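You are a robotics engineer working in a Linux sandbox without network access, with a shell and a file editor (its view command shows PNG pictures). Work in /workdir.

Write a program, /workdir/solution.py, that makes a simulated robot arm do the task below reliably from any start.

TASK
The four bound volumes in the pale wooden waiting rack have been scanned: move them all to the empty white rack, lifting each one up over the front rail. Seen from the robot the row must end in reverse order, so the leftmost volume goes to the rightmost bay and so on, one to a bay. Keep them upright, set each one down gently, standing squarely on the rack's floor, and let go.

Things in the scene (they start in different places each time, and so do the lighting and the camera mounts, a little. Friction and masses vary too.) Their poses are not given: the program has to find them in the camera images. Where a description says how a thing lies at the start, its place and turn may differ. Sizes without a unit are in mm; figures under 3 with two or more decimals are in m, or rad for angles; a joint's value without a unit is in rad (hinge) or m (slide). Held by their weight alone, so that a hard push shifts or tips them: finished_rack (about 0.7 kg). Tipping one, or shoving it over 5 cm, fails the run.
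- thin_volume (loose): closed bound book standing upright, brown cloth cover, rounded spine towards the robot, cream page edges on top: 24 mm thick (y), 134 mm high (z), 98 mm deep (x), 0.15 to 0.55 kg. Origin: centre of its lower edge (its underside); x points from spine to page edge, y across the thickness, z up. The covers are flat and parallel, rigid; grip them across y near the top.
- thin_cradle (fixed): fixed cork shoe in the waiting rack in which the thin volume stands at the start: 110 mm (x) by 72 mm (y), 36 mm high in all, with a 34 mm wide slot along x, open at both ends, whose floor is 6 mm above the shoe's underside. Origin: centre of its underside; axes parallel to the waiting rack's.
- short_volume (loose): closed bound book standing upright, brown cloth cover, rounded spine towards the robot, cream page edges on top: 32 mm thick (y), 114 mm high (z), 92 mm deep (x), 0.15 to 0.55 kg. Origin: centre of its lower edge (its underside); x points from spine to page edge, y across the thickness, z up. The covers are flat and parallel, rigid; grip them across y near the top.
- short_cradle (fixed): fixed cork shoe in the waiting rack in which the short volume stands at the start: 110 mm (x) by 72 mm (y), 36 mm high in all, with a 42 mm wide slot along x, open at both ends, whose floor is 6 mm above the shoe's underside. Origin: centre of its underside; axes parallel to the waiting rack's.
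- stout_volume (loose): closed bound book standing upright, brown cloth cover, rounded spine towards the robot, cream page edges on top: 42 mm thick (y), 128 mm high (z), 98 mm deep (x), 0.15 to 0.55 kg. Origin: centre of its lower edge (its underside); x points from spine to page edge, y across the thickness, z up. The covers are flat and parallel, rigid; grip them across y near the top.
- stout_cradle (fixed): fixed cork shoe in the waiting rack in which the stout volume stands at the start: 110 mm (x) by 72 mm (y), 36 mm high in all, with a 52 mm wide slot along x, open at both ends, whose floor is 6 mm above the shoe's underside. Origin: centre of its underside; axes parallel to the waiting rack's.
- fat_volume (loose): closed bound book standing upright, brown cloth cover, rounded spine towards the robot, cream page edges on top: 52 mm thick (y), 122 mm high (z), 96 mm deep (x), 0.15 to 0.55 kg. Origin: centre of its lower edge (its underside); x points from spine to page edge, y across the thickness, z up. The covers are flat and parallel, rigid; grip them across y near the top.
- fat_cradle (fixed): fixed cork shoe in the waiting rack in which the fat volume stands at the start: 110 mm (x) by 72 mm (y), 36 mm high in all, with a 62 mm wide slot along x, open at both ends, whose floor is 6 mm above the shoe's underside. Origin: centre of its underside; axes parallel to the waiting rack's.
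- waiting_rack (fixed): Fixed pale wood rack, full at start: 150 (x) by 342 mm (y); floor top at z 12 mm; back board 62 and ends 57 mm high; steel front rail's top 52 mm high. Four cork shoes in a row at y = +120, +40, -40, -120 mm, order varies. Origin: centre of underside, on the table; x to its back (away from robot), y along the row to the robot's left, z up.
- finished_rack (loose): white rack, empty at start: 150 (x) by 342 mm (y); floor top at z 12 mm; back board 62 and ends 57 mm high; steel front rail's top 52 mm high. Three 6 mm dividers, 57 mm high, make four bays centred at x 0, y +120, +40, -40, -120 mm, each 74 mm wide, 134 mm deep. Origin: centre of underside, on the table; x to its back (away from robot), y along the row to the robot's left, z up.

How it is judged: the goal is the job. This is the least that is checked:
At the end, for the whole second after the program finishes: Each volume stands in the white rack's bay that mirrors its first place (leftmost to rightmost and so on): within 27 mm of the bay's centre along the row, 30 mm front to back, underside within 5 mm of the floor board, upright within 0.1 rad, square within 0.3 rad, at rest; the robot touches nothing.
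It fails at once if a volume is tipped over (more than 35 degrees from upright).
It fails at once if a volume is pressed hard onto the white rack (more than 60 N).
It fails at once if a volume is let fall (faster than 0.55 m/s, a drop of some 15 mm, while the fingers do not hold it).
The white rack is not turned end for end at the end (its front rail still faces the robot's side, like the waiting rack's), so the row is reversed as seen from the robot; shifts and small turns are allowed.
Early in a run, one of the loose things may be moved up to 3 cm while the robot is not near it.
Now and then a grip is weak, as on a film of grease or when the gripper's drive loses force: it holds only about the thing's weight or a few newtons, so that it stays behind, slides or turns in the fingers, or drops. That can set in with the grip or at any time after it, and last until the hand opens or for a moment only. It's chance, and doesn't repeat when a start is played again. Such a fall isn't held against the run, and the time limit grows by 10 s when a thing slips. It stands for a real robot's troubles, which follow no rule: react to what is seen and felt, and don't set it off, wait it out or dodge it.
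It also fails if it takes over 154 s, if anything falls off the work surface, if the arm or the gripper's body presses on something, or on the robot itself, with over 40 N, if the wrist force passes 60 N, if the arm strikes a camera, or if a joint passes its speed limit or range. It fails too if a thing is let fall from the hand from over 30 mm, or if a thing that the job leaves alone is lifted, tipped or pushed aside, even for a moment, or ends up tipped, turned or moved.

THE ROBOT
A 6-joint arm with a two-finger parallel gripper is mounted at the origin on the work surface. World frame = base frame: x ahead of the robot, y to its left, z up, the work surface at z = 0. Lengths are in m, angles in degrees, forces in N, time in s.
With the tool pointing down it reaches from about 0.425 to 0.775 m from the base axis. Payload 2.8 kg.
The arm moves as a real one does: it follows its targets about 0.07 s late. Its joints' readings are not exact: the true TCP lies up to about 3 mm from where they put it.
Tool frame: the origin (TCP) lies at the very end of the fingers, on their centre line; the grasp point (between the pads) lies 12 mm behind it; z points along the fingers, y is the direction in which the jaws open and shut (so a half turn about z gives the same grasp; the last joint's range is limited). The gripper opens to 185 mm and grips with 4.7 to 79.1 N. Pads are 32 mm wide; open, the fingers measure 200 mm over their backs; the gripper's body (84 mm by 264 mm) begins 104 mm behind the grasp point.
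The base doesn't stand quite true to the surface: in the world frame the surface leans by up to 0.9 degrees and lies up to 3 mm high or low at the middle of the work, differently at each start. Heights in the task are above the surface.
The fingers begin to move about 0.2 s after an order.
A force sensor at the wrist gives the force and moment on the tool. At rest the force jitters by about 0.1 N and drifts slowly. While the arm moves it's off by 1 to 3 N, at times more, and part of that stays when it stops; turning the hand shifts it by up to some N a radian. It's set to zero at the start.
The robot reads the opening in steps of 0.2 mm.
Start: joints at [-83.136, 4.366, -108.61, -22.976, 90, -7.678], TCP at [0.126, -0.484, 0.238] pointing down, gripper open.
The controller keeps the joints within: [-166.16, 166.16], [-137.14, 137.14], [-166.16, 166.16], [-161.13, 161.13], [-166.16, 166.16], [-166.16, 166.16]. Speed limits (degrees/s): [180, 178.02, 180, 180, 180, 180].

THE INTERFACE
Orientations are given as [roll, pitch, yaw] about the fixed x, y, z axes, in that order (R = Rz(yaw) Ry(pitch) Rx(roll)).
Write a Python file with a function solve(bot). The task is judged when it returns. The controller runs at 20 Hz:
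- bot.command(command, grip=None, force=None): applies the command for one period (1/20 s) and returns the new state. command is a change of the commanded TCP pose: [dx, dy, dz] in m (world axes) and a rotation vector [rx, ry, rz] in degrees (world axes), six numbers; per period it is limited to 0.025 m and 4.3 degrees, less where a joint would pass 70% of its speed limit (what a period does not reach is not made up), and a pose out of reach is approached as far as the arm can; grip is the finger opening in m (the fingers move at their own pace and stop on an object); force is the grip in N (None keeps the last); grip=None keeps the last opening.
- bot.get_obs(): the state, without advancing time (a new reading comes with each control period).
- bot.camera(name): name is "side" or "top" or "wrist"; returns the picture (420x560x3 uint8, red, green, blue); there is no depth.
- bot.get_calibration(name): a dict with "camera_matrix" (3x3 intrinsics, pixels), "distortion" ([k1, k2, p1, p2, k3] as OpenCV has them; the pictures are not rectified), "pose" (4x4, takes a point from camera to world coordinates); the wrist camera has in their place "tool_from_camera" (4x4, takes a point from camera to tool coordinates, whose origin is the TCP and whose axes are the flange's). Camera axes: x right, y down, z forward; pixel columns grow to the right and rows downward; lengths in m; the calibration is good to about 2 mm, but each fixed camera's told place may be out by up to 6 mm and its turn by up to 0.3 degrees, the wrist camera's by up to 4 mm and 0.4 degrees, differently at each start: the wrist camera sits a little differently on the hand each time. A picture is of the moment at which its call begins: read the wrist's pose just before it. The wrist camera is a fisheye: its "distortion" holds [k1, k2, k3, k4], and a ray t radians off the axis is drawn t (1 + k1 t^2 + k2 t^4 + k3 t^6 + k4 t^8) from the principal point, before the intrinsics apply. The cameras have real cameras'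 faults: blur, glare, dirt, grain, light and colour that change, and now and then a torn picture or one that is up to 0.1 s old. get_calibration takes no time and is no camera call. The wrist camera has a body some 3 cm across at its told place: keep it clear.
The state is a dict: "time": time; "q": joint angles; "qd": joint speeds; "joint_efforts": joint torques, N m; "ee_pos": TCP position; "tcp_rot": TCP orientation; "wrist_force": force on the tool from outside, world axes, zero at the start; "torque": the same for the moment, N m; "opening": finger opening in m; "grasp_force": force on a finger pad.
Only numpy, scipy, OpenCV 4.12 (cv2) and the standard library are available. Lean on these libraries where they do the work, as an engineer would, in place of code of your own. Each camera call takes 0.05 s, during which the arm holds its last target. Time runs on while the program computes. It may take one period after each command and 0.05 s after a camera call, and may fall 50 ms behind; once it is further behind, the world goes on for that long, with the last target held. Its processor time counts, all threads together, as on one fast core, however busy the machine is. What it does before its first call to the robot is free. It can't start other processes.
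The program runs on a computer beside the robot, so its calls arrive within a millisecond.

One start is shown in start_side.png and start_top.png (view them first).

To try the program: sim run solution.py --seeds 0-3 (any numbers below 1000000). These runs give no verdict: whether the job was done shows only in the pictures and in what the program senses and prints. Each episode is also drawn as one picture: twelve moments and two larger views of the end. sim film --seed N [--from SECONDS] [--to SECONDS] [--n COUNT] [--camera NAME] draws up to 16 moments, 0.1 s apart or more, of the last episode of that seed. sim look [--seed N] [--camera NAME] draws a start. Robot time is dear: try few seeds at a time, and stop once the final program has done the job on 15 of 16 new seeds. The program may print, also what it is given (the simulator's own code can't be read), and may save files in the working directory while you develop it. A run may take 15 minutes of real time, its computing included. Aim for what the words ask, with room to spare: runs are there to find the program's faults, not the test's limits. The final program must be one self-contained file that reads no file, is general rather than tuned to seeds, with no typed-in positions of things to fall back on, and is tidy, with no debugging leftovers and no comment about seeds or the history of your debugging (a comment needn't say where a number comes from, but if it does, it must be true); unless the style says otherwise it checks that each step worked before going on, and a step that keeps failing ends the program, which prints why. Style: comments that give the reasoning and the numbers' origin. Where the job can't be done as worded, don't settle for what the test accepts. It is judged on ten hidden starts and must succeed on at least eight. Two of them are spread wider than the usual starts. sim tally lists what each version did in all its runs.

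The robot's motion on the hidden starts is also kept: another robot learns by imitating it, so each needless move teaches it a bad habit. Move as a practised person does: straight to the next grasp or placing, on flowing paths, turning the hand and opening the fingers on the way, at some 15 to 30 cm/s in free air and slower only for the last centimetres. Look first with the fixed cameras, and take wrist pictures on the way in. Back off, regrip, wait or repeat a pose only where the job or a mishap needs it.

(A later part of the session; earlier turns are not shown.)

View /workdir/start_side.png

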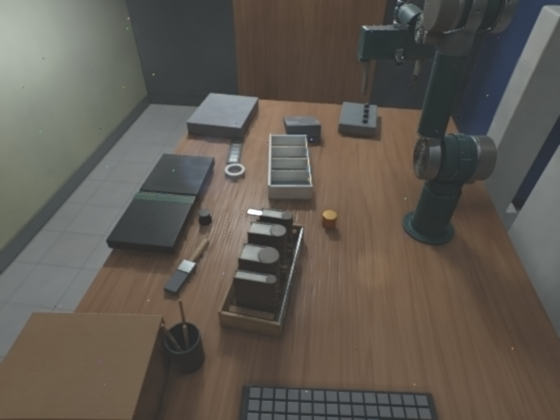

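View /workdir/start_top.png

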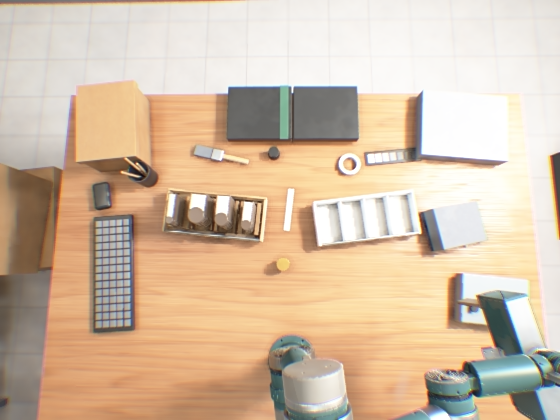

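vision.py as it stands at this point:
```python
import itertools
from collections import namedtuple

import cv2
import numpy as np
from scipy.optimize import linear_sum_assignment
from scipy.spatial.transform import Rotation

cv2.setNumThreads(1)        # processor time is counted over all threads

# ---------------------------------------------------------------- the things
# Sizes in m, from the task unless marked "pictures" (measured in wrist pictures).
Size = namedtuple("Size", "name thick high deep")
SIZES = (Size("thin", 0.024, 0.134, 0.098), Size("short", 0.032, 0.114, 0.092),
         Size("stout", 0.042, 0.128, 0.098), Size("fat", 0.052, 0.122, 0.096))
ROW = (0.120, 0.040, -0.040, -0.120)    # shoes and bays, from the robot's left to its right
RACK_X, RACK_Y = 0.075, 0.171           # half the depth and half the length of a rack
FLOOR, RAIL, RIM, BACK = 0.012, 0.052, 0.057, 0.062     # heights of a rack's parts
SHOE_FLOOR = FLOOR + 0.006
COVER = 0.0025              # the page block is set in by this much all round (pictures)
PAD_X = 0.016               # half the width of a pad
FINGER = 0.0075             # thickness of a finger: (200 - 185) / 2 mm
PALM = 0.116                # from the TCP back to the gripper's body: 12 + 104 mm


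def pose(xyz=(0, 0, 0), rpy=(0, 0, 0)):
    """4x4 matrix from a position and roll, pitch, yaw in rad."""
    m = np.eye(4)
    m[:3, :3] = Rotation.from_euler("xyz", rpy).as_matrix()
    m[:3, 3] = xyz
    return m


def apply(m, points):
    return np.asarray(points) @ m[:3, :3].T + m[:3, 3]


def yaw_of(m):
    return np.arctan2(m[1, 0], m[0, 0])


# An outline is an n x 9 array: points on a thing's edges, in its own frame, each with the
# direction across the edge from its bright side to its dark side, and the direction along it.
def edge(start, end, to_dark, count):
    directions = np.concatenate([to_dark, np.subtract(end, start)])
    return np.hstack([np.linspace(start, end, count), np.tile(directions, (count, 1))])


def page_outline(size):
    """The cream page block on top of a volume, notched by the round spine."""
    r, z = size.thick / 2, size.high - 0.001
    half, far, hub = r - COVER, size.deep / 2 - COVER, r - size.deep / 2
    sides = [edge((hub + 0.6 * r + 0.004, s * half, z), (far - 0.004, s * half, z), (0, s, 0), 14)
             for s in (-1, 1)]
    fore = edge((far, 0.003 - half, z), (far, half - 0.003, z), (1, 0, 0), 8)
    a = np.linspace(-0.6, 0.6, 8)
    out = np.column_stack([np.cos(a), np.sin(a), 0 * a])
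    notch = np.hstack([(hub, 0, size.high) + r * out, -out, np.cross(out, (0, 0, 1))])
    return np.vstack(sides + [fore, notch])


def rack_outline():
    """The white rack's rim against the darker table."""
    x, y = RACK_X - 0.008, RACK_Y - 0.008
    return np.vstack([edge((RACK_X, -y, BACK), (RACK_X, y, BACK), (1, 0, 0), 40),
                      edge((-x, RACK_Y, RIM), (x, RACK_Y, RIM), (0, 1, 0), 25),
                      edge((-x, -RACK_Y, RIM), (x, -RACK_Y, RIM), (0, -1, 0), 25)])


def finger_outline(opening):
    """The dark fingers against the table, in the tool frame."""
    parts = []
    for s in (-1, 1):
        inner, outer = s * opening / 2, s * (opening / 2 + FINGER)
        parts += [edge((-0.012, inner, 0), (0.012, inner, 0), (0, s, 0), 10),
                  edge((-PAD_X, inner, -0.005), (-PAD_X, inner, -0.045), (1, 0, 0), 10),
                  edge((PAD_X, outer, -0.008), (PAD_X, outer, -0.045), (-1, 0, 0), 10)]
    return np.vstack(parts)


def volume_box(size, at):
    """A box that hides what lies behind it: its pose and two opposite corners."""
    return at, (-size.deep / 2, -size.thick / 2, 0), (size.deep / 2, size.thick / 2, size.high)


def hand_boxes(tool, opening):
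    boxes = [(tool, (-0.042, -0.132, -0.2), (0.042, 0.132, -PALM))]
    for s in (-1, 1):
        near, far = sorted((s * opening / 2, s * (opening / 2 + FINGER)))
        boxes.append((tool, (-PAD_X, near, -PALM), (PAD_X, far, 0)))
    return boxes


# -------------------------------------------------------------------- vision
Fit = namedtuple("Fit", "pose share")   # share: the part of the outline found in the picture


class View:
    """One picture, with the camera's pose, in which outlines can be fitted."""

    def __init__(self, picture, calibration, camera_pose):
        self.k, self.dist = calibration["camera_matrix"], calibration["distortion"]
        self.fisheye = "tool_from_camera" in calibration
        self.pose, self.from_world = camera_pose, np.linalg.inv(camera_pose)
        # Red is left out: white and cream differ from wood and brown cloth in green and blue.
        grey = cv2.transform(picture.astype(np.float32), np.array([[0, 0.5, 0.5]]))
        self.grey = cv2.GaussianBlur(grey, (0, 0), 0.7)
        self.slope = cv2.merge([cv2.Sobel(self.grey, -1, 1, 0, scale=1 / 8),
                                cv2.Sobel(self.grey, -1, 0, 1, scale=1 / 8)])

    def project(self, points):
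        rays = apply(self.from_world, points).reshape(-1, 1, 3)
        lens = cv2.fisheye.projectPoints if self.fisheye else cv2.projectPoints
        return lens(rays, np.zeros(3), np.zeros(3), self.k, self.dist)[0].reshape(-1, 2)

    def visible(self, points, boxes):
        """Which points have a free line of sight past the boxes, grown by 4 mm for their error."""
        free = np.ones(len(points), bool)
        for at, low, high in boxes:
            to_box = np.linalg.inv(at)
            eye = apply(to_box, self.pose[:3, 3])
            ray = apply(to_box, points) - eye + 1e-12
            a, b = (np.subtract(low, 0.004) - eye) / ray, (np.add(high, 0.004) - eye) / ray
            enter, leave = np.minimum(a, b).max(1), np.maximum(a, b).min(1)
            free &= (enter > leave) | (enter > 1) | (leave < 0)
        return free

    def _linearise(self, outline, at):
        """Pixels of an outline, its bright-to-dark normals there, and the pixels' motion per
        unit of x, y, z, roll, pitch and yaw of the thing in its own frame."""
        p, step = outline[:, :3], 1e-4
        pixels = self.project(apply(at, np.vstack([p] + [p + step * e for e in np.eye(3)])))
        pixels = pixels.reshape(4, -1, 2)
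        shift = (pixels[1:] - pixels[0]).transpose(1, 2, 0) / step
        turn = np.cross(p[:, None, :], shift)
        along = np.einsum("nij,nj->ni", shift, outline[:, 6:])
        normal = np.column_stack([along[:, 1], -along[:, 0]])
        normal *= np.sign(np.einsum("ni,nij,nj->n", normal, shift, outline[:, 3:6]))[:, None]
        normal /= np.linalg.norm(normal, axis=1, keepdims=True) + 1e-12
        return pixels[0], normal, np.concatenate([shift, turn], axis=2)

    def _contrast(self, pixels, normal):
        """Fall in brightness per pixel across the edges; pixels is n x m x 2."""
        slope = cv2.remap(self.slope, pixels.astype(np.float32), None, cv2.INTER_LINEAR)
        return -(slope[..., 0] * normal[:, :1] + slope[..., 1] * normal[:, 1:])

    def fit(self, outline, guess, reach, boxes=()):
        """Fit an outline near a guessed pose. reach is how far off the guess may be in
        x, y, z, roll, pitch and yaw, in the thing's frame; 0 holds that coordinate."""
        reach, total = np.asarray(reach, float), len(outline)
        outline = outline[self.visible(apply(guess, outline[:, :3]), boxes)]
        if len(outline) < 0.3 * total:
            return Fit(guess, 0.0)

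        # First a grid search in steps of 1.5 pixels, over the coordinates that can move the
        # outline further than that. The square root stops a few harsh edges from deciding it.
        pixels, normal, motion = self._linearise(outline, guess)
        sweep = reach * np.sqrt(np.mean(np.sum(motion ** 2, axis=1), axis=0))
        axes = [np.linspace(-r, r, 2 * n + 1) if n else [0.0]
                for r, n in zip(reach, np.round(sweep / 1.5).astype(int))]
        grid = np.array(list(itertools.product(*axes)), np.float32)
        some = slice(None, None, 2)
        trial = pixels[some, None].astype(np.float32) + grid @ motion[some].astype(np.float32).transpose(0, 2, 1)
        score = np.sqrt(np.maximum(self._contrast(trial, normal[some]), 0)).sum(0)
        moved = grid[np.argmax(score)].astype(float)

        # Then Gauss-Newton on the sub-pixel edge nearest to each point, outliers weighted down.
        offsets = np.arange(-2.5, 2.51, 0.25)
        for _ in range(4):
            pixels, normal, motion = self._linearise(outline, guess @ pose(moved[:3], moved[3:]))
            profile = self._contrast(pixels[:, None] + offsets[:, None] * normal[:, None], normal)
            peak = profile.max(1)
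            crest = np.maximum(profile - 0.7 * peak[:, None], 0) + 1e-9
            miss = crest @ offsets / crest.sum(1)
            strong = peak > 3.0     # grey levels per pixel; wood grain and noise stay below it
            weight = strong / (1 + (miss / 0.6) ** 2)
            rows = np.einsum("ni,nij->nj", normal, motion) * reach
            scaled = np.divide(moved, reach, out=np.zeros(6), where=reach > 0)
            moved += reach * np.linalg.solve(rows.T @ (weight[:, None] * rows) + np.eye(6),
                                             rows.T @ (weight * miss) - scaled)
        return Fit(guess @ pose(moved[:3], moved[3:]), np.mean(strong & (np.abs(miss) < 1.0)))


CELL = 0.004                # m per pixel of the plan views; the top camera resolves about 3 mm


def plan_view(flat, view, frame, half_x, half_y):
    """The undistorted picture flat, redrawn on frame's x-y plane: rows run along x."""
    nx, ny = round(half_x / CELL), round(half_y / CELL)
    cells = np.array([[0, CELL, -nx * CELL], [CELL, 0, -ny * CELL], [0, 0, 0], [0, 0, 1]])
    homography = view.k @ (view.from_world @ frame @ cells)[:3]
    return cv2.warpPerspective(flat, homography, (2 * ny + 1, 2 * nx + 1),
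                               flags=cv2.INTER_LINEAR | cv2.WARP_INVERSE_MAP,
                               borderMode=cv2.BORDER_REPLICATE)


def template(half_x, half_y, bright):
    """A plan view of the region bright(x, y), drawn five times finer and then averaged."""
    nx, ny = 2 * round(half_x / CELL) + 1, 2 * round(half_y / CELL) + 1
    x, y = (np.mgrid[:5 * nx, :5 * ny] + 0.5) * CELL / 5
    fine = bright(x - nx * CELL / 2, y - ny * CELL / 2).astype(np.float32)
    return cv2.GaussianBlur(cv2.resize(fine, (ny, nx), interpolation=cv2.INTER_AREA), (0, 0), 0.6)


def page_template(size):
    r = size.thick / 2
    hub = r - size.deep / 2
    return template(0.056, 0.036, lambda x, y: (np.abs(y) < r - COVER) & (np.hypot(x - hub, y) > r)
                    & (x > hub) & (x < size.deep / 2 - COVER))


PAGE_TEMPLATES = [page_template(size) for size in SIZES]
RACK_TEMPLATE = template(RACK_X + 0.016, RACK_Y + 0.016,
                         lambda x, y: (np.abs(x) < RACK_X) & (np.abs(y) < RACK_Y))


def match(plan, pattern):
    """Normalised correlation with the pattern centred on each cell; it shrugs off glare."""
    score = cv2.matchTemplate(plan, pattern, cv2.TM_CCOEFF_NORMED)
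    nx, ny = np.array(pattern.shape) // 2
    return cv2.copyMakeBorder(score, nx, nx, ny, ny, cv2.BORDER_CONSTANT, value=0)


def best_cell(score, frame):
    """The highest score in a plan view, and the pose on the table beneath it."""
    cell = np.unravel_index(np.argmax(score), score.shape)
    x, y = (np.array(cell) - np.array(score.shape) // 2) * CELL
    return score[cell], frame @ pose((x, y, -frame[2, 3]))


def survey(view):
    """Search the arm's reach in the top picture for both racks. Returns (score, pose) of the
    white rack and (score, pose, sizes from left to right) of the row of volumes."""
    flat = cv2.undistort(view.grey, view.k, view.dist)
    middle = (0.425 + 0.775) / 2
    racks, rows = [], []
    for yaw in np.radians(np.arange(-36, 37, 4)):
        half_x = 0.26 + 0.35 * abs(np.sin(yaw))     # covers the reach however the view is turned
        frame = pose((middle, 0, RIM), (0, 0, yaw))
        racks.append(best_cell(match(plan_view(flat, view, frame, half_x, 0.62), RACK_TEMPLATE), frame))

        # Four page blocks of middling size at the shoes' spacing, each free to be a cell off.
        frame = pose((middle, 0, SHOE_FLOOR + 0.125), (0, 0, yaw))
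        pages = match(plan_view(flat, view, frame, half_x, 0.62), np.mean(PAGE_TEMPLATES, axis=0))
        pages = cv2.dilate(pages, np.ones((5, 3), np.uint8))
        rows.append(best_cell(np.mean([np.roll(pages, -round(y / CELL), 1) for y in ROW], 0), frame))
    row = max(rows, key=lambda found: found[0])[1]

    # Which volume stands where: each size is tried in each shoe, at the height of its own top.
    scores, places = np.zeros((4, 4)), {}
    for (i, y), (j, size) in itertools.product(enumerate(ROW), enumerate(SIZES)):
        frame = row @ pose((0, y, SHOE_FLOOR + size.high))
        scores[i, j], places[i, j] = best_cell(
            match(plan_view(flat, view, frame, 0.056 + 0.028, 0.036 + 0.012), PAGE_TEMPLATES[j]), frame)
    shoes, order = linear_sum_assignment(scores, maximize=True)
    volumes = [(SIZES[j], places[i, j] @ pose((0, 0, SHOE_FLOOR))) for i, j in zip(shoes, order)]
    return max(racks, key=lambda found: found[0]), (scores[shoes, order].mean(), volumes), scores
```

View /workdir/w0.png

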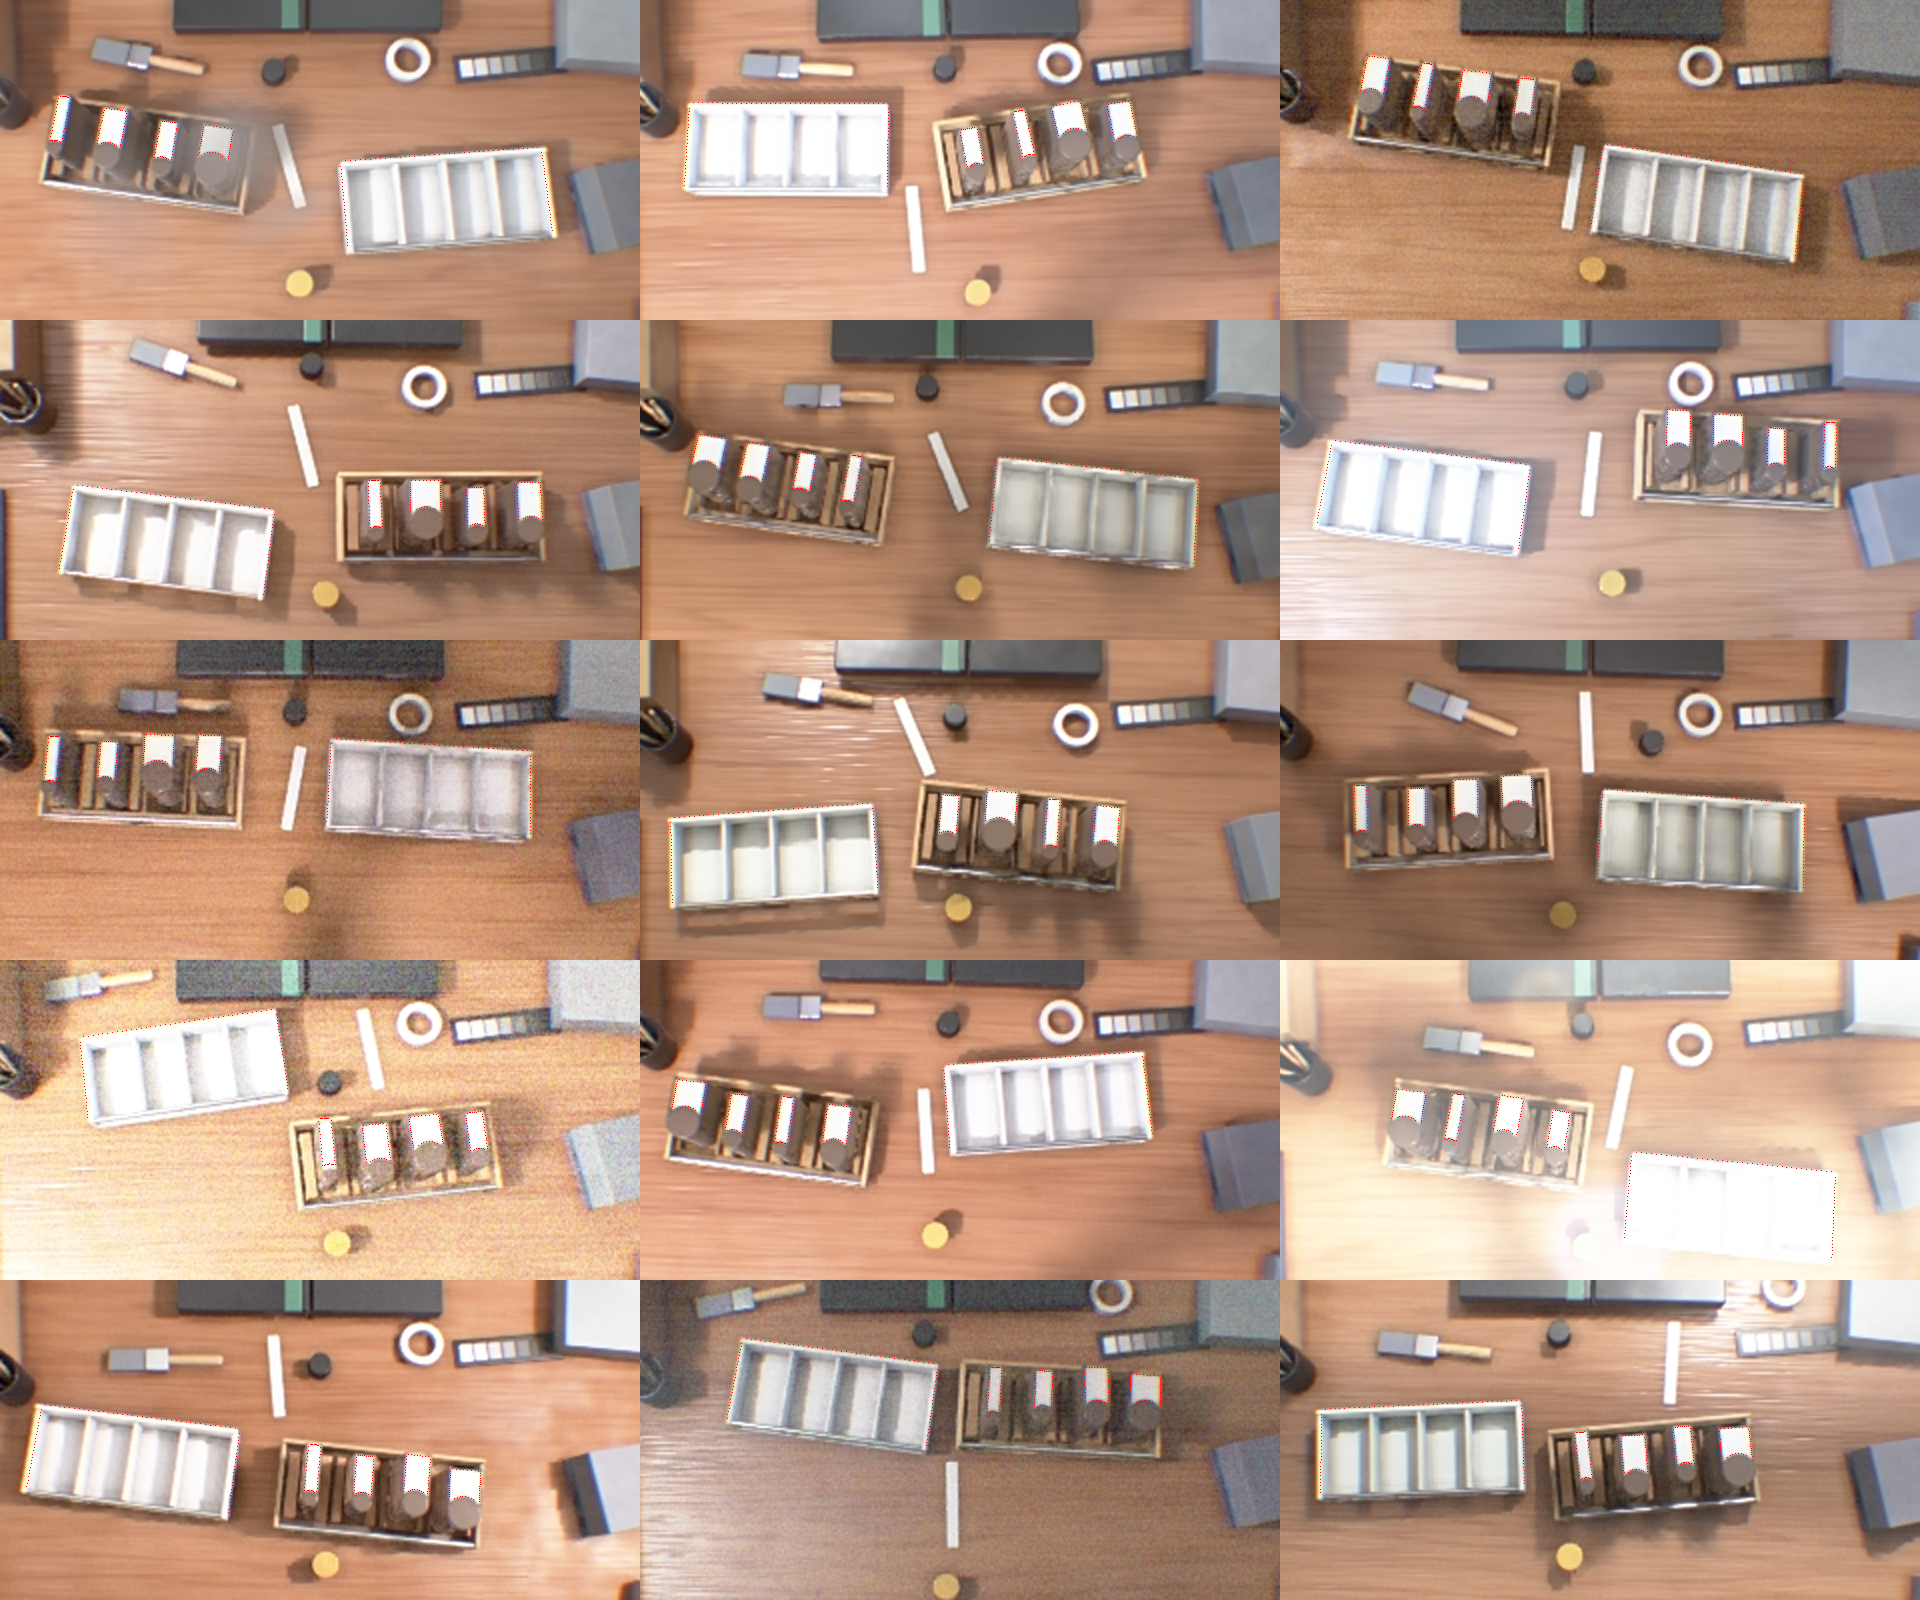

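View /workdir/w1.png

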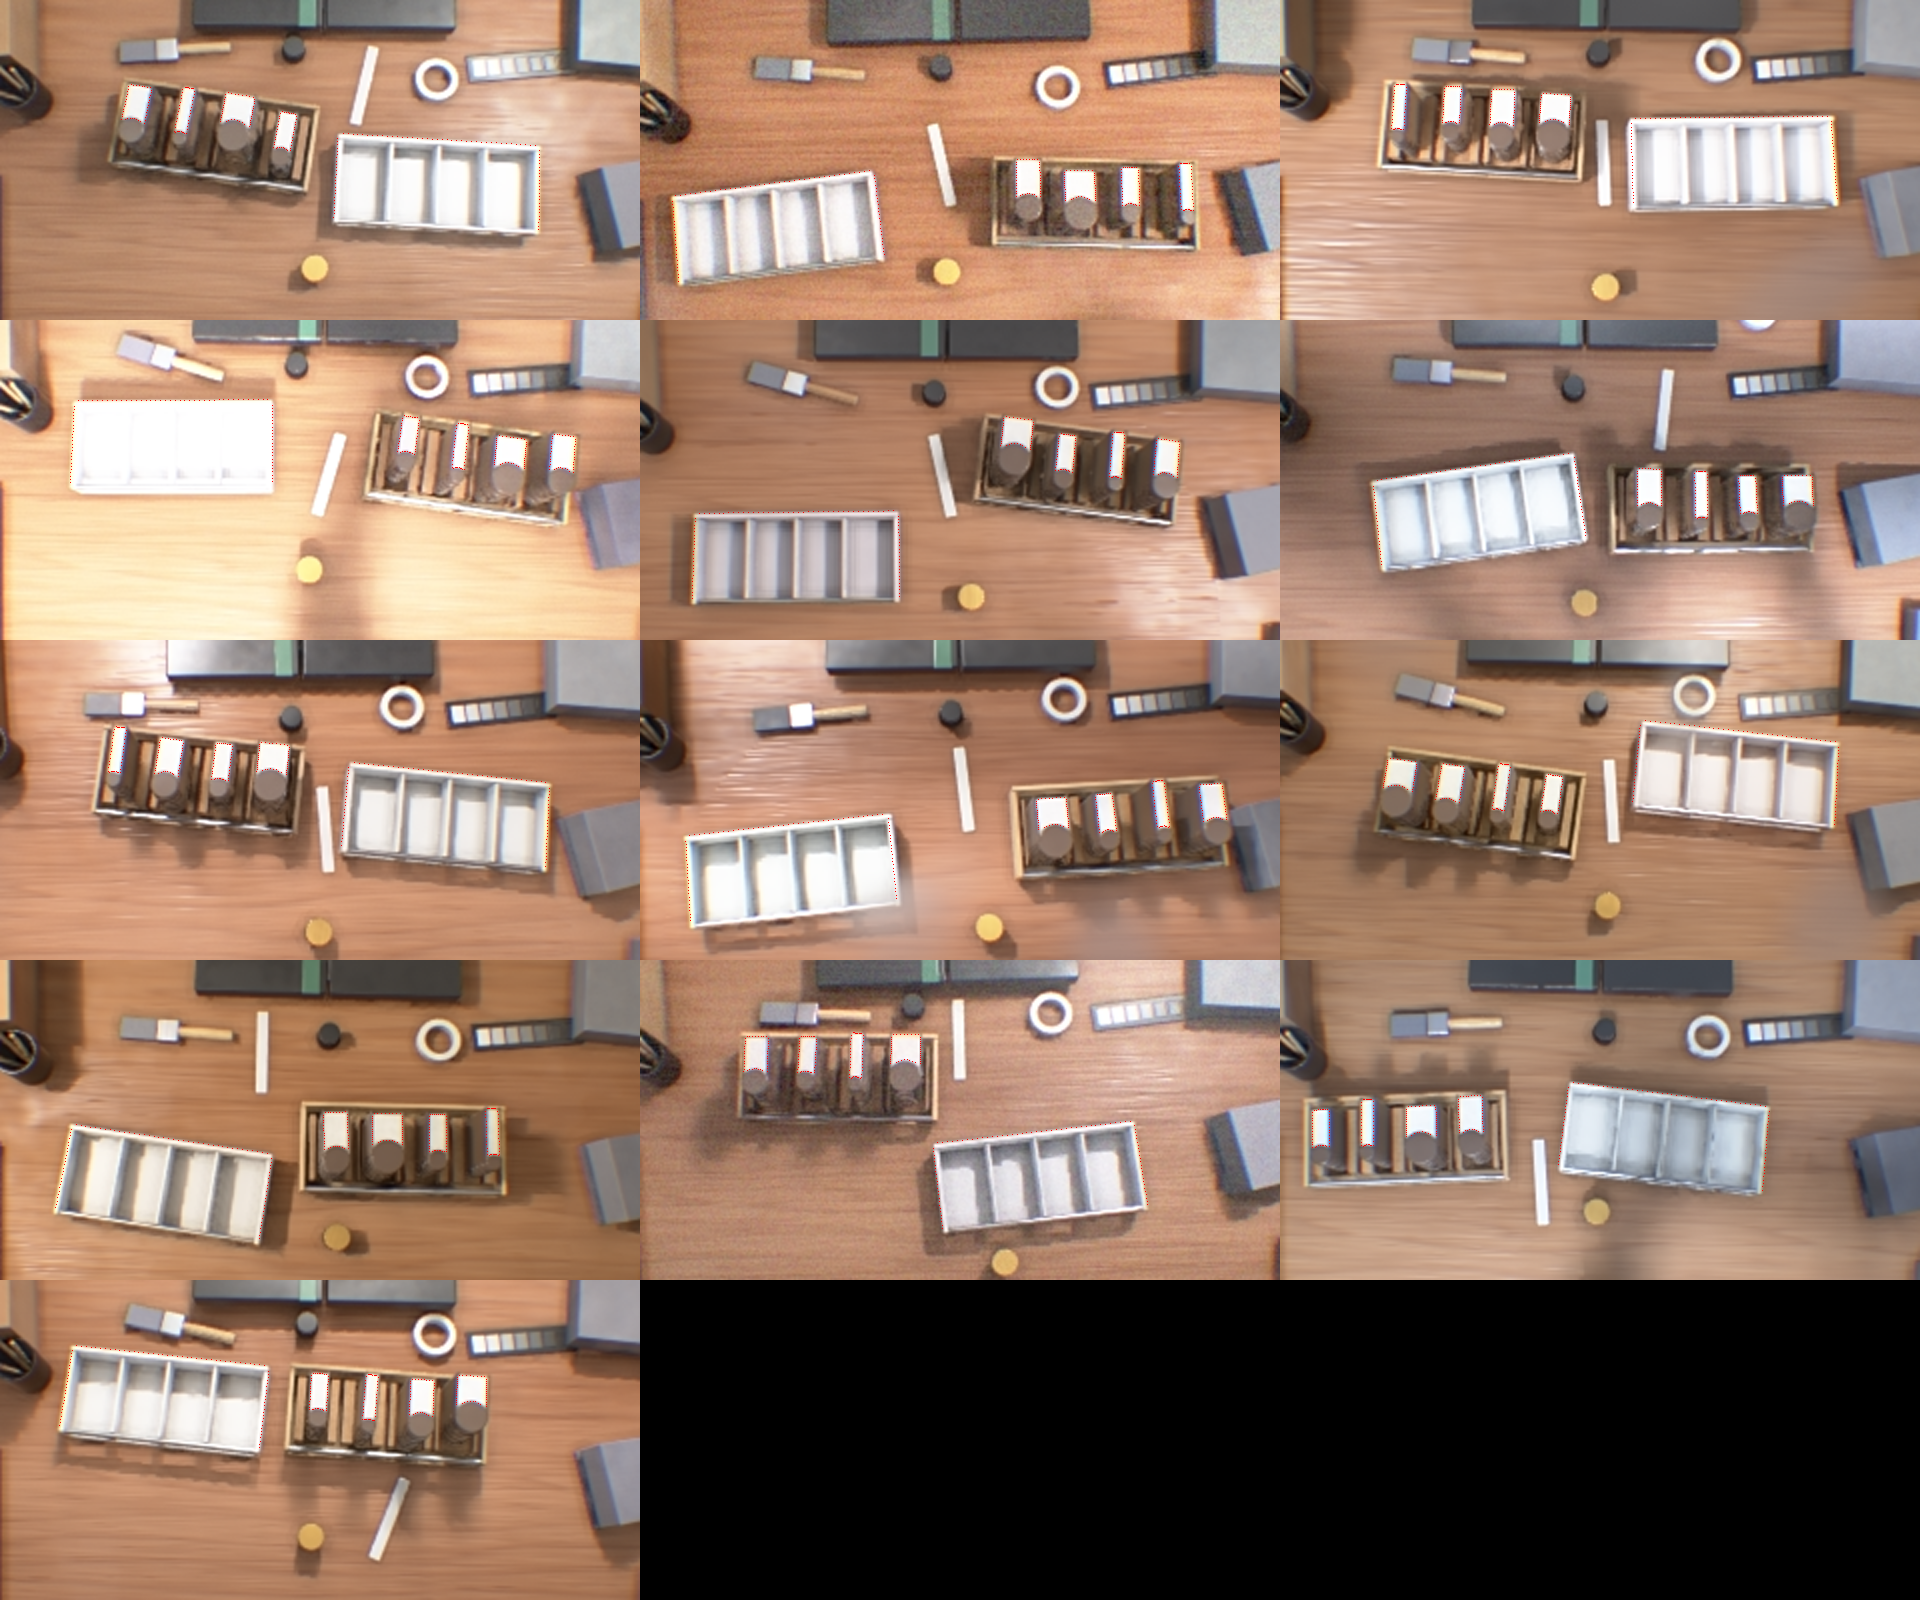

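```bash
cd /workdir; cat > t2.py <<'E'
from vision import *
import pickle,time,sys
np.set_printoptions(precision=1,suppress=True,linewidth=150)
def T(o): return pose(o['ee_pos'],np.radians(o['tcp_rot']))
def show(f): return f'{f.pose[:3,3]*1000} {np.degrees(yaw_of(f.pose)):.1f} s{f.share:.2f}'
for k in range(2):
    d=pickle.load(open(f'data/q{k}.pkl','rb'))
    v=View(d['shots'][0][2],d['top_cal'],d['top_cal']['pose'])
    (sr,r),(sb,vols),sc=survey(v)
    f=v.fit(rack_outline(),r,(.01,.01,0,0,0,.05)); print('top rack',show(f)); r=f.pose
    fs=[v.fit(page_outline(s),p,(.006,.006,0,0,0,.07)) for s,p in vols]
    for (s,_),g in zip(vols,fs): print(s.name,show(g))
    c=d['wrist_cal']; M=c['tool_from_camera'].copy()
    W=[s for s in d['shots'] if s[0]=='wrist']
    for i,(n,o,im) in enumerate(W):
        v=View(im,c,c['tool_from_camera']); f=v.fit(finger_outline(o['opening']),np.eye(4),(.007,.007,.005,0,0,0)); print('fingers',show(f))
        if i==0: M=np.linalg.inv(f.pose)@M
    for n,o,im in W[1:]:
        t=time.process_time()
        v=View(im,c,T(o)@M); hb=hand_boxes(T(o),o['opening']);t1=time.process_time()
        f=v.fit(rack_outline(),r,(.04,.04,.008,0,0,.1),hb);t2=time.process_time()
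        print(o['ee_pos']*1000,'rack',show(f),f'{t1-t:.3f} {t2-t1:.3f}')
        for (s,_),g in zip(vols,fs):
            t1=time.process_time();f=v.fit(page_outline(s),g.pose,(.02,.015,0,0,0,.05),hb); print('     ',s.name,show(f),f'{time.process_time()-t1:.3f}')
E
OMP_NUM_THREADS=1 python3 t2.py
```

```text
top rack [545.4 287.    0. ] -1.5 s1.00
short [509.7 -22.6  18. ] 9.4 s0.98
thin [ 528.9 -102.    18. ] 10.0 s1.00
fat [ 543.6 -178.8   18. ] 10.4 s1.00
stout [ 540.8 -259.1   18. ] 7.5 s1.00
fingers [-1.5 -3.6 -2.6] 0.0 s0.97
fingers [-0.8 -3.6 -2.5] 0.0 s0.97
fingers [-0.8 -3.7 -2.3] 0.0 s0.97
fingers [-0.9 -3.7 -4.5] 0.0 s1.00
fingers [-0.9 -3.7 -2.4] 0.0 s1.00
fingers [-0.8 -3.7 -2.4] 0.0 s1.00
[ 499.8 -220.6  251. ] rack [576.9 260.2   4.8] -2.1 s1.00 0.004 0.033
      short [517.  -34.7  18. ] 8.7 s1.00 0.007
      thin [ 534.6 -113.1   18. ] 9.3 s1.00 0.008
      fat [ 549.5 -189.8   18. ] 9.1 s1.00 0.009
      stout [ 547.1 -269.8   18. ] 6.6 s1.00 0.008
[ 500.6 -221.   191. ] rack [576.8 258.8   4.8] -2.1 s1.00 0.004 0.029
      short [517.4 -34.6  18. ] 8.3 s1.00 0.005
      thin [ 535.2 -113.4   18. ] 9.0 s1.00 0.012
      fat [ 549.7 -189.9   18. ] 9.6 s0.98 0.012
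      stout [ 546.7 -268.7   18. ] 6.4 s0.64 0.010
[499.8   0.4 220.5] rack [576.9 267.2   1.3] -2.0 s1.00 0.004 0.064
      short [517.7 -30.9  18. ] 7.6 s1.00 0.010
      thin [ 534.7 -110.2   18. ] 8.9 s1.00 0.011
      fat [ 549.6 -186.7   18. ] 9.2 s1.00 0.010
      stout [ 547.  -266.8   18. ] 6.3 s1.00 0.007
[500.  219.6 251.4] rack [576.6 270.2  -0.3] -1.9 s1.00 0.004 0.070
      short [517.5 -28.1  18. ] 8.3 s1.00 0.008
      thin [ 534.7 -107.1   18. ] 9.6 s1.00 0.007
      fat [ 549.4 -183.2   18. ] 8.8 s1.00 0.008
      stout [ 546.2 -263.    18. ] 6.9 s1.00 0.007
[500.6 219.7 190.9] rack [576.5 270.4  -1.2] -2.0 s1.00 0.004 0.193
      short [517.6 -27.5  18. ] 8.0 s1.00 0.008
      thin [ 535. -106.   18.] 9.4 s1.00 0.008
      fat [ 549.3 -182.2   18. ] 9.0 s1.00 0.007
      stout [ 546.  -261.6   18. ] 7.1 s1.00 0.007
top rack [ 454.4 -182.3    0. ] -8.0 s1.00
stout [624.1 350.   18. ] -7.7 s1.00
thin [612.5 270.8  18. ] -8.7 s1.00
fat [605.1 191.4  18. ] -6.7 s1.00
short [599.  110.6  18. ] -6.8 s0.98
fingers [-2.6 -0.2 -1.2] 0.0 s0.97
fingers [-2.5 -0.3 -1.6] 0.0 s0.95
fingers [-2.4 -0.4 -2. ] 0.0 s1.00
fingers [-2.5 -0.3 -2. ] 0.0 s1.00
fingers [-2.5 -0.3 -1. ] 0.0 s1.00
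fingers [-2.4 -0.4 -1.1] 0.0 s1.00
[ 499.8 -220.6  251. ] rack [ 467.4 -170.7   10.2] -8.2 s0.99 0.003 0.038
      stout [620.7 343.   18. ] -7.4 s0.93 0.006
      thin [609.5 264.3  18. ] -8.7 s0.89 0.006
      fat [600.8 184.1  18. ] -6.9 s0.91 0.006
      short [593.1 104.2  18. ] -7.3 s0.80 0.006
[ 500.6 -221.   191. ] rack [ 466.4 -172.1    3.5] -8.2 s0.92 0.004 0.064
      stout [620.7 341.7  18. ] -7.5 s0.89 0.006
      thin [609.  263.4  18. ] -8.6 s0.80 0.007
      fat [601.3 183.9  18. ] -6.8 s0.86 0.007
      short [593.1 104.   18. ] -7.0 s0.80 0.006
[499.7   0.4 220.4] rack [ 464.4 -171.7    0.2] -8.2 s1.00 0.004 0.047
      stout [620.3 345.4  18. ] -7.5 s0.95 0.006
      thin [608.2 265.9  18. ] -8.6 s0.86 0.006
      fat [600.9 186.9  18. ] -6.9 s1.00 0.007
      short [593.9 107.   18. ] -6.7 s1.00 0.006
[500.  219.6 251.4] rack [ 467.1 -137.3   16.1] -8.1 s0.85 0.003 0.025
      stout [618.9 346.6  18. ] -7.6 s0.98 0.006
      thin [606.6 267.9  18. ] -8.9 s0.98 0.007
      fat [598.7 188.8  18. ] -6.6 s0.98 0.006
      short [592.1 109.   18. ] -7.0 s0.98 0.006
[500.6 219.7 190.9] rack [ 462.8 -172.3   -1.9] -8.2 s0.96 0.004 0.026
      stout [618.5 346.6  18. ] -7.5 s0.98 0.009
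      thin [607.5 267.8  18. ] -8.7 s0.95 0.008
      fat [598.8 188.1  18. ] -6.5 s0.77 0.006
      short [592.3 109.   18. ] -7.1 s1.00 0.006
```

```bash
cd /workdir; python3 - <<'E'
s=open('vision.py').read()
a=s.index("        # First a grid search"); b=s.index("        # Then Gauss-Newton")
s=s[:a]+'''        # First a grid search in steps of about 2 pixels over x, y and yaw, and over z if that
        # is in much doubt. The square root stops a few harsh edges from deciding it.
        pixels, normal, motion = self._linearise(outline[::2], guess)
        sweep = reach * np.sqrt(np.mean(np.sum(motion ** 2, axis=1), axis=0))
        steps = np.round(sweep / 2).astype(int) * (1, 1, reach[2] > 0.015, 0, 0, 1)
        axes = [np.linspace(-r, r, 2 * n + 1) if n else [0.0] for r, n in zip(reach, steps)]
        grid = np.array(np.meshgrid(*axes), np.float32).reshape(6, -1)
        trial = np.dstack([pixels[:, i:i + 1] + motion[:, i] @ grid for i in (0, 1)])
        score = np.sqrt(np.maximum(self._contrast(trial, normal), 0)).sum(0)
        moved = grid[:, np.argmax(score)].astype(float)

'''+s[b:]
s=s.replace("volumes), scores","volumes)")
open('vision.py','w').write(s)
E
cat > task.py <<'E'


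# -------------------------------------------------------------------- motion
PERIOD = 0.05
CRUISE = 0.27
MIN_RADIUS = 0.43


def stroke(length, speed, ramp=0.45):
    """Progress from 0 to 1, one value a period, for a move with smooth starts and stops."""
    cruise = np.ones(max(int(np.ceil(length / speed / PERIOD)), 1))
    steps = np.convolve(cruise, np.hanning(round(ramp / PERIOD) + 2)[1:-1])
    return np.cumsum(steps) / steps.sum()


class Failure(Exception):
    pass


class Arm:
    def __init__(self, bot):
        self.bot = bot
        self.state = bot.get_obs()
        self.sent = np.append(self.state["ee_pos"], np.radians(self.state["tcp_rot"][2]))
        self.plan = np.zeros((0, 4))
        self.grip, self.force = None, None
        self.calibration = {name: bot.get_calibration(name) for name in ("top", "wrist")}
        self.mount = self.calibration["wrist"]["tool_from_camera"]

    @property
    def tool(self):
        return pose(self.state["ee_pos"], np.radians(self.state["tcp_rot"]))

    @property
    def goal(self):
        return self.sent + self.plan.sum(0)

    def add(self, path, delay=0):
        end = delay + len(path)
        self.plan = np.pad(self.plan, ((0, max(end - len(self.plan), 0)), (0, 0)))
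        self.plan[delay:end] += np.diff(path, axis=0, prepend=0)

    def shift(self, change, speed, ramp=0.45, delay=0):
        path = np.outer(stroke(np.linalg.norm(change[:3]), speed, ramp), change)
        self.add(path, delay)
        return len(path)

    def step(self):
        change = self.plan[:1].sum(0)
        self.plan = self.plan[1:]
        self.sent = self.sent + change
        self.state = self.bot.command([*change[:3], 0, 0, np.degrees(change[3])],
                                      grip=self.grip, force=self.force)

    def run(self, leave=0):
        while len(self.plan) > leave:
            self.step()

    def look(self, name="wrist"):
        self.state = self.bot.get_obs()
        calibration = self.calibration[name]
        at = self.tool @ self.mount if name == "wrist" else calibration["pose"]
        return View(self.bot.camera(name), calibration, at)

    def hop(self, goal, needed):
        start = self.goal
        change = goal - start
        s = stroke(np.linalg.norm(change[:2]), CRUISE, 0.55)
        across = np.outer(s, change * (1, 1, 0, 1))
        line = start[:2] + across[:, :2]
        radius = np.linalg.norm(line, axis=1)
        bow = 4 * s * (1 - s)
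        short = min(MIN_RADIUS, np.hypot(*start[:2]), np.hypot(*goal[:2])) - radius
        if short.max() > 0.002:
            inner = line[np.argmax(short)]
            across[:, :2] += np.outer(bow, inner / np.linalg.norm(inner)) * np.max(short / (bow + 0.05))
        need = np.maximum(needed(start[:2] + across[:, :2]), goal[2] * (s > 0.5))
        need[np.linalg.norm(across[:, :2], axis=1) < 0.003] = 0
        apex = max(need.max() + 0.012, start[2])
        up = (apex - start[2]) * stroke(apex - start[2], 0.22)
        fall = apex - goal[2]
        down = fall * stroke(fall, 0.16)
        k = np.arange(len(s))

        def at(profile, index):
            return np.where(index < 0, 0, profile[np.clip(index, 0, len(profile) - 1)])
        go = next(d for d in itertools.count() if np.all(start[2] + at(up, k + d) >= need))
        sink = next(d for d in itertools.count(max(go + len(s) + 3 - len(down), 0))
                    if np.all(start[2] + at(up, k + go) - at(down, k + go - d) >= need - 1e-6))
        self.add(np.outer(up, (0, 0, 1, 0)))
        self.add(across, go)
        self.add(np.outer(down, (0, 0, -1, 0)), sink)


DEPTH = 0.040
GAP = 0.011
GRIP = 25.0


def desc(f):
    return f"{np.round(f.pose[:3, 3] * 1000, 1)} {np.round(Rotation.from_matrix(f.pose[:3, :3]).as_euler('xyz', degrees=True), 1)} s{f.share:.2f}"


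class Volume:
    def __init__(self, size, at, shoe):
        self.size, self.pose, self.shoe = size, at, shoe
        self.outline = page_outline(size)


def place(at, up):
    return np.array([at[0, 3], at[1, 3], at[2, 3] + up, yaw_of(at)])


class Job:
    def __init__(self, bot):
        self.arm = arm = Arm(bot)
        view = arm.look("top")
        (sr, rack), (sv, volumes) = survey(view)
        self.rack = view.fit(rack_outline(), rack, (0.01, 0.01, 0, 0, 0, 0.05)).pose
        self.volumes = [Volume(size, view.fit(page_outline(size), at, (0.006, 0.006, 0, 0, 0, 0.07)).pose, i)
                        for i, (size, at) in enumerate(volumes)]
        self.waiting = pose(np.mean([v.pose[:3, 3] for v in self.volumes], 0) * (1, 1, 0),
                            (0, 0, np.mean([yaw_of(v.pose) for v in self.volumes])))
        view = arm.look()
        f = view.fit(finger_outline(arm.state["opening"]), arm.tool, (0.007, 0.007, 0.005, 0, 0, 0))
        off = np.linalg.inv(arm.tool) @ f.pose
        print("fingers", desc(Fit(off, f.share)))
        arm.mount = np.linalg.inv(off) @ arm.mount
        print("rack", desc(Fit(self.rack, sr)), [(v.size.name, desc(Fit(v.pose, sv))) for v in self.volumes])

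    def clearance(self, half_x, half_y, hang, skip=None):
        things = [(r, RACK_X, RACK_Y, BACK) for r in (self.rack, self.waiting)]
        things += [(v.pose, v.size.deep / 2, v.size.thick / 2, v.size.high) for v in self.volumes if v is not skip]

        def needed(xy):
            need = np.zeros(len(xy))
            for at, hx, hy, high in things:
                local = (xy - at[:2, 3]) @ at[:2, :2]
                over = np.all(np.abs(local) < (hx + half_x + 0.018, hy + half_y + 0.018), axis=1)
                need[over] = np.maximum(need[over], at[2, 3] + high + hang)
            return need
        return needed

    def boxes(self, skip=None):
        return hand_boxes(self.arm.tool, self.arm.state["opening"]) + [volume_box(v.size, v.pose) for v in self.volumes if v is not skip]

    def held(self, view, v, tag):
        arm = self.arm
        f = view.fit(v.outline, arm.tool @ self.hold, (0.008, 0.004, 0.03, 0, 0.1, 0.02))
        h = np.linalg.inv(arm.tool) @ f.pose
        print(f"  {arm.state['time']:.2f} held {tag}", desc(Fit(pose(rpy=(np.pi, 0, 0)) @ h, f.share)))
        v.pose = f.pose
        return h

    def move(self, v):
        arm, size = self.arm, v.size
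        arm.hop(place(v.pose, size.high + 0.02), self.clearance(PAD_X, 0.05, 0.02))
        while len(arm.plan) > 4:
            if arm.sent[2] > 0.155:
                arm.grip = size.thick + 2 * GAP
            arm.step()
        view = arm.look()
        f = view.fit(v.outline, v.pose, (0.03, 0.018, 0.01, 0, 0, 0.06), self.boxes(v))
        print(f"{arm.state['time']:.2f} {size.name}", desc(f))
        v.pose = f.pose
        change = place(v.pose, size.high - DEPTH) - arm.goal
        arm.shift(change * (1, 1, 0, 1), 0.08, 0.25)
        arm.shift(change * (0, 0, 1, 0), 0.15, 0.35)
        arm.run(3)
        arm.grip, arm.force = 0.0, GRIP
        arm.run()
        for _ in range(40):
            arm.step()
            if arm.state["grasp_force"] > 0.7 * GRIP:
                break
        print(f"  {arm.state['time']:.2f} gripped", arm.state["opening"], arm.state["grasp_force"], arm.state["wrist_force"].round(1))
        self.hold = np.linalg.inv(arm.tool) @ v.pose
        view = arm.look()
        self.hold = self.held(view, v, "grip")
        for w in self.volumes:
            if w is not v and w.shoe is not None:
                f = view.fit(w.outline, w.pose, (0.02, 0.015, 0, 0, 0, 0.03), self.boxes(w))
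                print("     other", w.size.name, desc(f))
                break
        hang = self.hold[2, 3]
        bay = self.rack @ pose((0, -ROW[v.shoe], FLOOR))
        arm.hop(place(bay, RIM - FLOOR + hang + 0.02), self.clearance(size.deep / 2, size.thick / 2, hang + 0.02, v))
        arm.run(4)
        view = arm.look()
        self.hold = self.held(view, v, "bay")
        f = view.fit(rack_outline(), self.rack, (0.04, 0.04, 0.01, 0, 0, 0.1), self.boxes())
        print("  rack", desc(f))
        self.rack = f.pose
        bay = self.rack @ pose((0, -ROW[v.shoe], FLOOR))
        hang = self.hold[2, 3]
        change = place(bay, hang + 0.008) - arm.goal
        n = arm.shift(change * (1, 1, 0, 1), 0.1, 0.25)
        arm.shift(change * (0, 0, 1, 0), 0.12, 0.35, delay=max(n - 5, 0))
        arm.shift(np.array([0, 0, -0.03, 0]), 0.02, 0.2, delay=len(arm.plan) - 4)
        forces = []
        while len(arm.plan):
            arm.step()
            forces.append(arm.state["wrist_force"][2])
            if len(forces) > 6 and forces[-1] - np.median(forces[-7:-2]) > 3.5:
                break
        arm.plan = arm.plan[:0]
        print(f"  {arm.state['time']:.2f} touch at", round((arm.state["ee_pos"][2] - hang - bay[2, 3]) * 1000, 1), arm.state["ee_pos"][2], np.round(forces[-6:], 1))
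        arm.grip = size.thick + 2 * GAP
        arm.shift(np.array([0, 0, arm.state["ee_pos"][2] - arm.sent[2], 0]), 1, 0.05)
        arm.step()
        view = arm.look()
        self.held(view, v, "down")
        print("  rack", desc(view.fit(rack_outline(), self.rack, (0.01, 0.01, 0.01, 0, 0, 0.03), self.boxes())))
        for _ in range(30):
            arm.step()
            if arm.state["opening"] > size.thick + 0.008:
                break
        v.shoe = None


def solve(bot):
    job = Job(bot)
    for v in sorted(job.volumes, key=lambda v: -np.linalg.norm(v.pose[:2, 3] - job.rack[:2, 3])):
        job.move(v)
    job.arm.shift(np.array([0, 0, 0.09, 0]), 0.2)
    job.arm.run()
E
cat > harness.py <<'E'


_solve = solve
def solve(bot):
    import pickle, os, time
    log = {'steps': [], 'shots': [], 'cal': {n: bot.get_calibration(n) for n in ('top', 'side', 'wrist')}}
    class Rec:
        def get_obs(s): return bot.get_obs()
        def get_calibration(s, n): return bot.get_calibration(n)
        def camera(s, n):
            o = bot.get_obs(); im = bot.camera(n); log['shots'].append((n, o, im)); return im
        def command(s, c, grip=None, force=None):
            o = bot.command(c, grip=grip, force=force); log['steps'].append((list(c), grip, force, o)); return o
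    try:
        _solve(Rec())
    finally:
        k = 'r%d' % (time.time() * 10 % 1e7)
        pickle.dump(log, open(f'/workdir/data/{k}.pkl', 'wb')); print('LOG', k)
E
cat vision.py task.py harness.py > dev.py; sim run dev.py --seeds 1-2
```

```text
seed 1: ran (35.3 s)
  peaks (forces smoothed over 0.04 s; joint_speed as a share of its limit): {'wrist_N': 10.78, 'joint_speed': 0.26}
  printed:
    fingers [-1.4 -3.6 -2.6] [-0.  0. -0.] s0.97
    rack [545.4 287.    0. ] [ 0.   0.  -1.5] s0.86 [('short', '[509.7 -22.6  18. ] [0.  0.  9.4] s0.90'), ('thin', '[ 528.9 -102.    18. ] [ 0.  0. 10.] s0.90'), ('fat', '[ 543.6 -178.8   18. ] [ 0.   0.  10.4] s0.90'), ('stout', '[ 540.8 -259.1   18. ] [0.  0.  7.5] s0.90')]
    2.30 stout [ 546.2 -270.4   11.9] [0.  0.  6.7] s1.00
      3.35 gripped 0.042075 24.802218675613403 [0.8 2.8 0. ]
      3.35 held grip [  3.1   0.3 -92.6] [-0.  -1.8 -0.6] s0.98
         other short [519.2 -37.6  18. ] [0.  0.  9.2] s1.00
      7.05 held bay [  6.1  -0.1 -92.5] [-0.  -3.1 -0.5] s1.00
      rack [576.6 271.4  -0.8] [ 0.   0.  -1.7] s0.97
      9.15 touch at -10.5 0.0932547653659766 [-3.6 -3.8 -3.7 -3.7 -3.6  9.3]
      9.20 held down [  7.8  -0.1 -91.9] [-0.  -3.8 -0.3] s1.00
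      rack [576.9 271.1  -2.1] [ 0.   0.  -1.8] s1.00
    12.50 fat [ 548.9 -189.5    9.9] [0.  0.  9.3] s1.00
      13.60 gripped 0.051986 24.904034435749054 [ 1.2  2.4 -0.9]
      13.60 held grip [  5.9  -0.  -83.7] [-0.1 -2.9 -0.1] s1.00
         other short [509.7 -22.6  18. ] [0.  0.  9.4] s0.00
      16.65 held bay [  7.3  -0.2 -83.5] [-0.1 -3.5 -0. ] s0.98
      rack [577.1 270.6  -0.8] [ 0.   0.  -1.7] s0.98
      18.40 touch at -10.0 0.08471689465693263 [-4.  -3.7 -3.7 -4.  -3.8  7.1]
      18.45 held down [  8.5  -0.2 -83.3] [-0.1 -3.9 -0.1] s0.98
      rack [576.9 270.5  -2.2] [ 0.   0.  -1.8] s1.00
    21.05 thin [ 533.4 -112.4   11.1] [0.  0.  9.5] s1.00
      22.10 gripped 0.023936 24.930910170078278 [ 0.4  2.4 -0.4]
      22.10 held grip [ -0.8  -0.1 -95.4] [-0.1  0.4  0.2] s1.00
         other short [518.5 -34.2  18. ] [0. 0. 9.] s1.00
      24.45 held bay [ -2.2  -0.3 -97.8] [-0.1  0.6  0.3] s0.98
      rack [577.1 270.2  -0.7] [ 0.   0.  -1.9] s1.00
      26.15 touch at -9.1 0.09996081673999556 [-2.  -1.6 -1.7 -1.8 -0.4  2.2]
      26.20 held down [ -3.5  -0.2 -97.1] [-0.1  0.9  0.2] s0.98
      rack [577.3 270.3  -1.2] [ 0.   0.  -1.9] s0.98
    28.25 short [515.9 -32.   13.6] [0.  0.  8.5] s1.00
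      29.30 gripped 0.031977 24.841844737529755 [ 0.6  2.5 -0.1]
      29.30 held grip [ -0.4  -0.1 -78.9] [-0. -0.  0.] s0.98
      31.05 held bay [ -0.3  -0.2 -80.2] [-0.  -0.3 -0. ] s0.98
      rack [577.4 269.9  -0.9] [ 0.   0.  -1.9] s0.98
      32.85 touch at -10.8 0.08048635175986078 [-2.7 -2.6 -2.3 -2.1 -2.4  9.2]
      32.90 held down [  1.1  -0.4 -79.7] [-0.  -0.9  0.2] s1.00
      rack [577.6 270.4  -0.8] [ 0.  0. -2.] s0.98
    LOG r2168748
seed 2: ran (38.4 s)
  peaks (forces smoothed over 0.04 s; joint_speed as a share of its limit): {'wrist_N': 12.71, 'joint_speed': 0.27}
  printed:
    fingers [-2.7 -0.2 -1.2] [ 0.  0. -0.] s0.98
    rack [ 454.4 -182.3    0. ] [ 0.  0. -8.] s0.84 [('stout', '[624.1 350.   18. ] [ 0.   0.  -7.7] s0.89'), ('thin', '[612.5 270.8  18. ] [ 0.   0.  -8.7] s0.89'), ('fat', '[605.1 191.4  18. ] [ 0.   0.  -6.7] s0.89'), ('short', '[599.  110.6  18. ] [ 0.   0.  -6.8] s0.89')]
    4.20 stout [616.3 347.8  11.1] [ 0.   0.  -7.9] s1.00
      5.25 gripped 0.041887999999999995 24.794953018426895 [-0.9  0.3 -2. ]
      5.25 held grip [  1.8  -0.3 -88.4] [-0.  -0.9  0. ] s0.95
         other thin [606.5 269.4  18. ] [ 0.   0.  -8.7] s0.72
      8.95 held bay [ -1.4  -0.1 -90.5] [-0.   0.  -0.2] s0.93
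      rack [ 465.  -175.5   -3.1] [ 0.   0.  -8.3] s1.00
      10.90 touch at -12.1 0.08726123309341043 [-4.2 -4.  -4.3 -3.8 -4.   9.5]
      10.95 held down [ -1.9  -0.1 -89.8] [-0.   0.4 -0.4] s0.93
      rack [ 465.6 -175.    -3. ] [ 0.   0.  -8.3] s0.98
    14.15 thin [606.6 269.   17.3] [ 0.  0. -9.] s1.00
      15.20 gripped 0.023936 24.856847771443427 [-0.4  0.5 -0.8]
      15.20 held grip [-1.900e+00 -1.000e-01 -1.002e+02] [ 0.   0.3 -0.1] s0.95
         other fat [598.8 189.3  18. ] [ 0.   0.  -6.7] s0.61
      18.25 held bay [-6.500e+00 -1.000e-01 -1.024e+02] [ 0.   1.9 -0.2] s0.95
      rack [ 465.1 -172.7    2.4] [ 0.   0.  -8.3] s0.89
      20.25 touch at -16.3 0.10047145037157908 [-1.8 -1.6 -1.8 -1.8 -1.7  5.1]
      20.30 held down [-9.500e+00 -1.000e-01 -1.032e+02] [ 0.   3.1 -0.5] s0.95
      rack [ 464.9 -174.8   -3.7] [ 0.   0.  -8.2] s1.00
    22.90 fat [598.  189.    9.4] [ 0.   0.  -6.9] s1.00
      24.00 gripped 0.051799 24.951300770044327 [ 0.3  0.7 -0.6]
      24.00 held grip [  0.6  -0.1 -81.8] [ 0.  -0.1 -0.4] s0.91
         other short [593.7 111.7  18. ] [ 0.   0.  -6.7] s0.67
      26.50 held bay [ -1.1   0.  -83.9] [ 0.   0.3 -0.6] s0.86
      rack [ 466.2 -164.7   11.8] [ 0.   0.  -8.2] s0.98
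      28.75 touch at -21.3 0.08643938147386762 [-3.5 -3.3 -3.6 -3.5 -3.5 -3.8]
      28.80 held down [ -1.6   0.3 -84. ] [ 0.   0.7 -0.8] s0.86
      rack [ 465.7 -167.6    5. ] [ 0.   0.  -8.2] s0.98
    30.85 short [592.4 109.5  10.2] [ 0.   0.  -7.5] s1.00
      31.95 gripped 0.03179 24.94310349225998 [ 0.1  0.5 -0.1]
      31.95 held grip [ -2.2   0.  -76.4] [-0.   0.8 -0.2] s0.98
      33.65 held bay [ -6.3   0.1 -77.3] [-0.   2.6 -0.3] s0.93
      rack [ 468.  -150.7   22.4] [ 0.   0.  -8.2] s0.95
      35.95 touch at -21.3 0.0904037882378428 [-2.1 -2.  -1.8 -1.8 -2.2 -2.6]
      36.00 held down [ -8.6   0.1 -77.7] [-0.   3.7 -0.6] s0.93
      rack [ 467.9 -150.3   16.7] [ 0.   0.  -8.1] s0.96
    LOG r2168750
seed 1 drawn, picture: /workdir/pics/film_5_1.png
seed 2 drawn, picture: /workdir/pics/film_5_2.png
2 run
```

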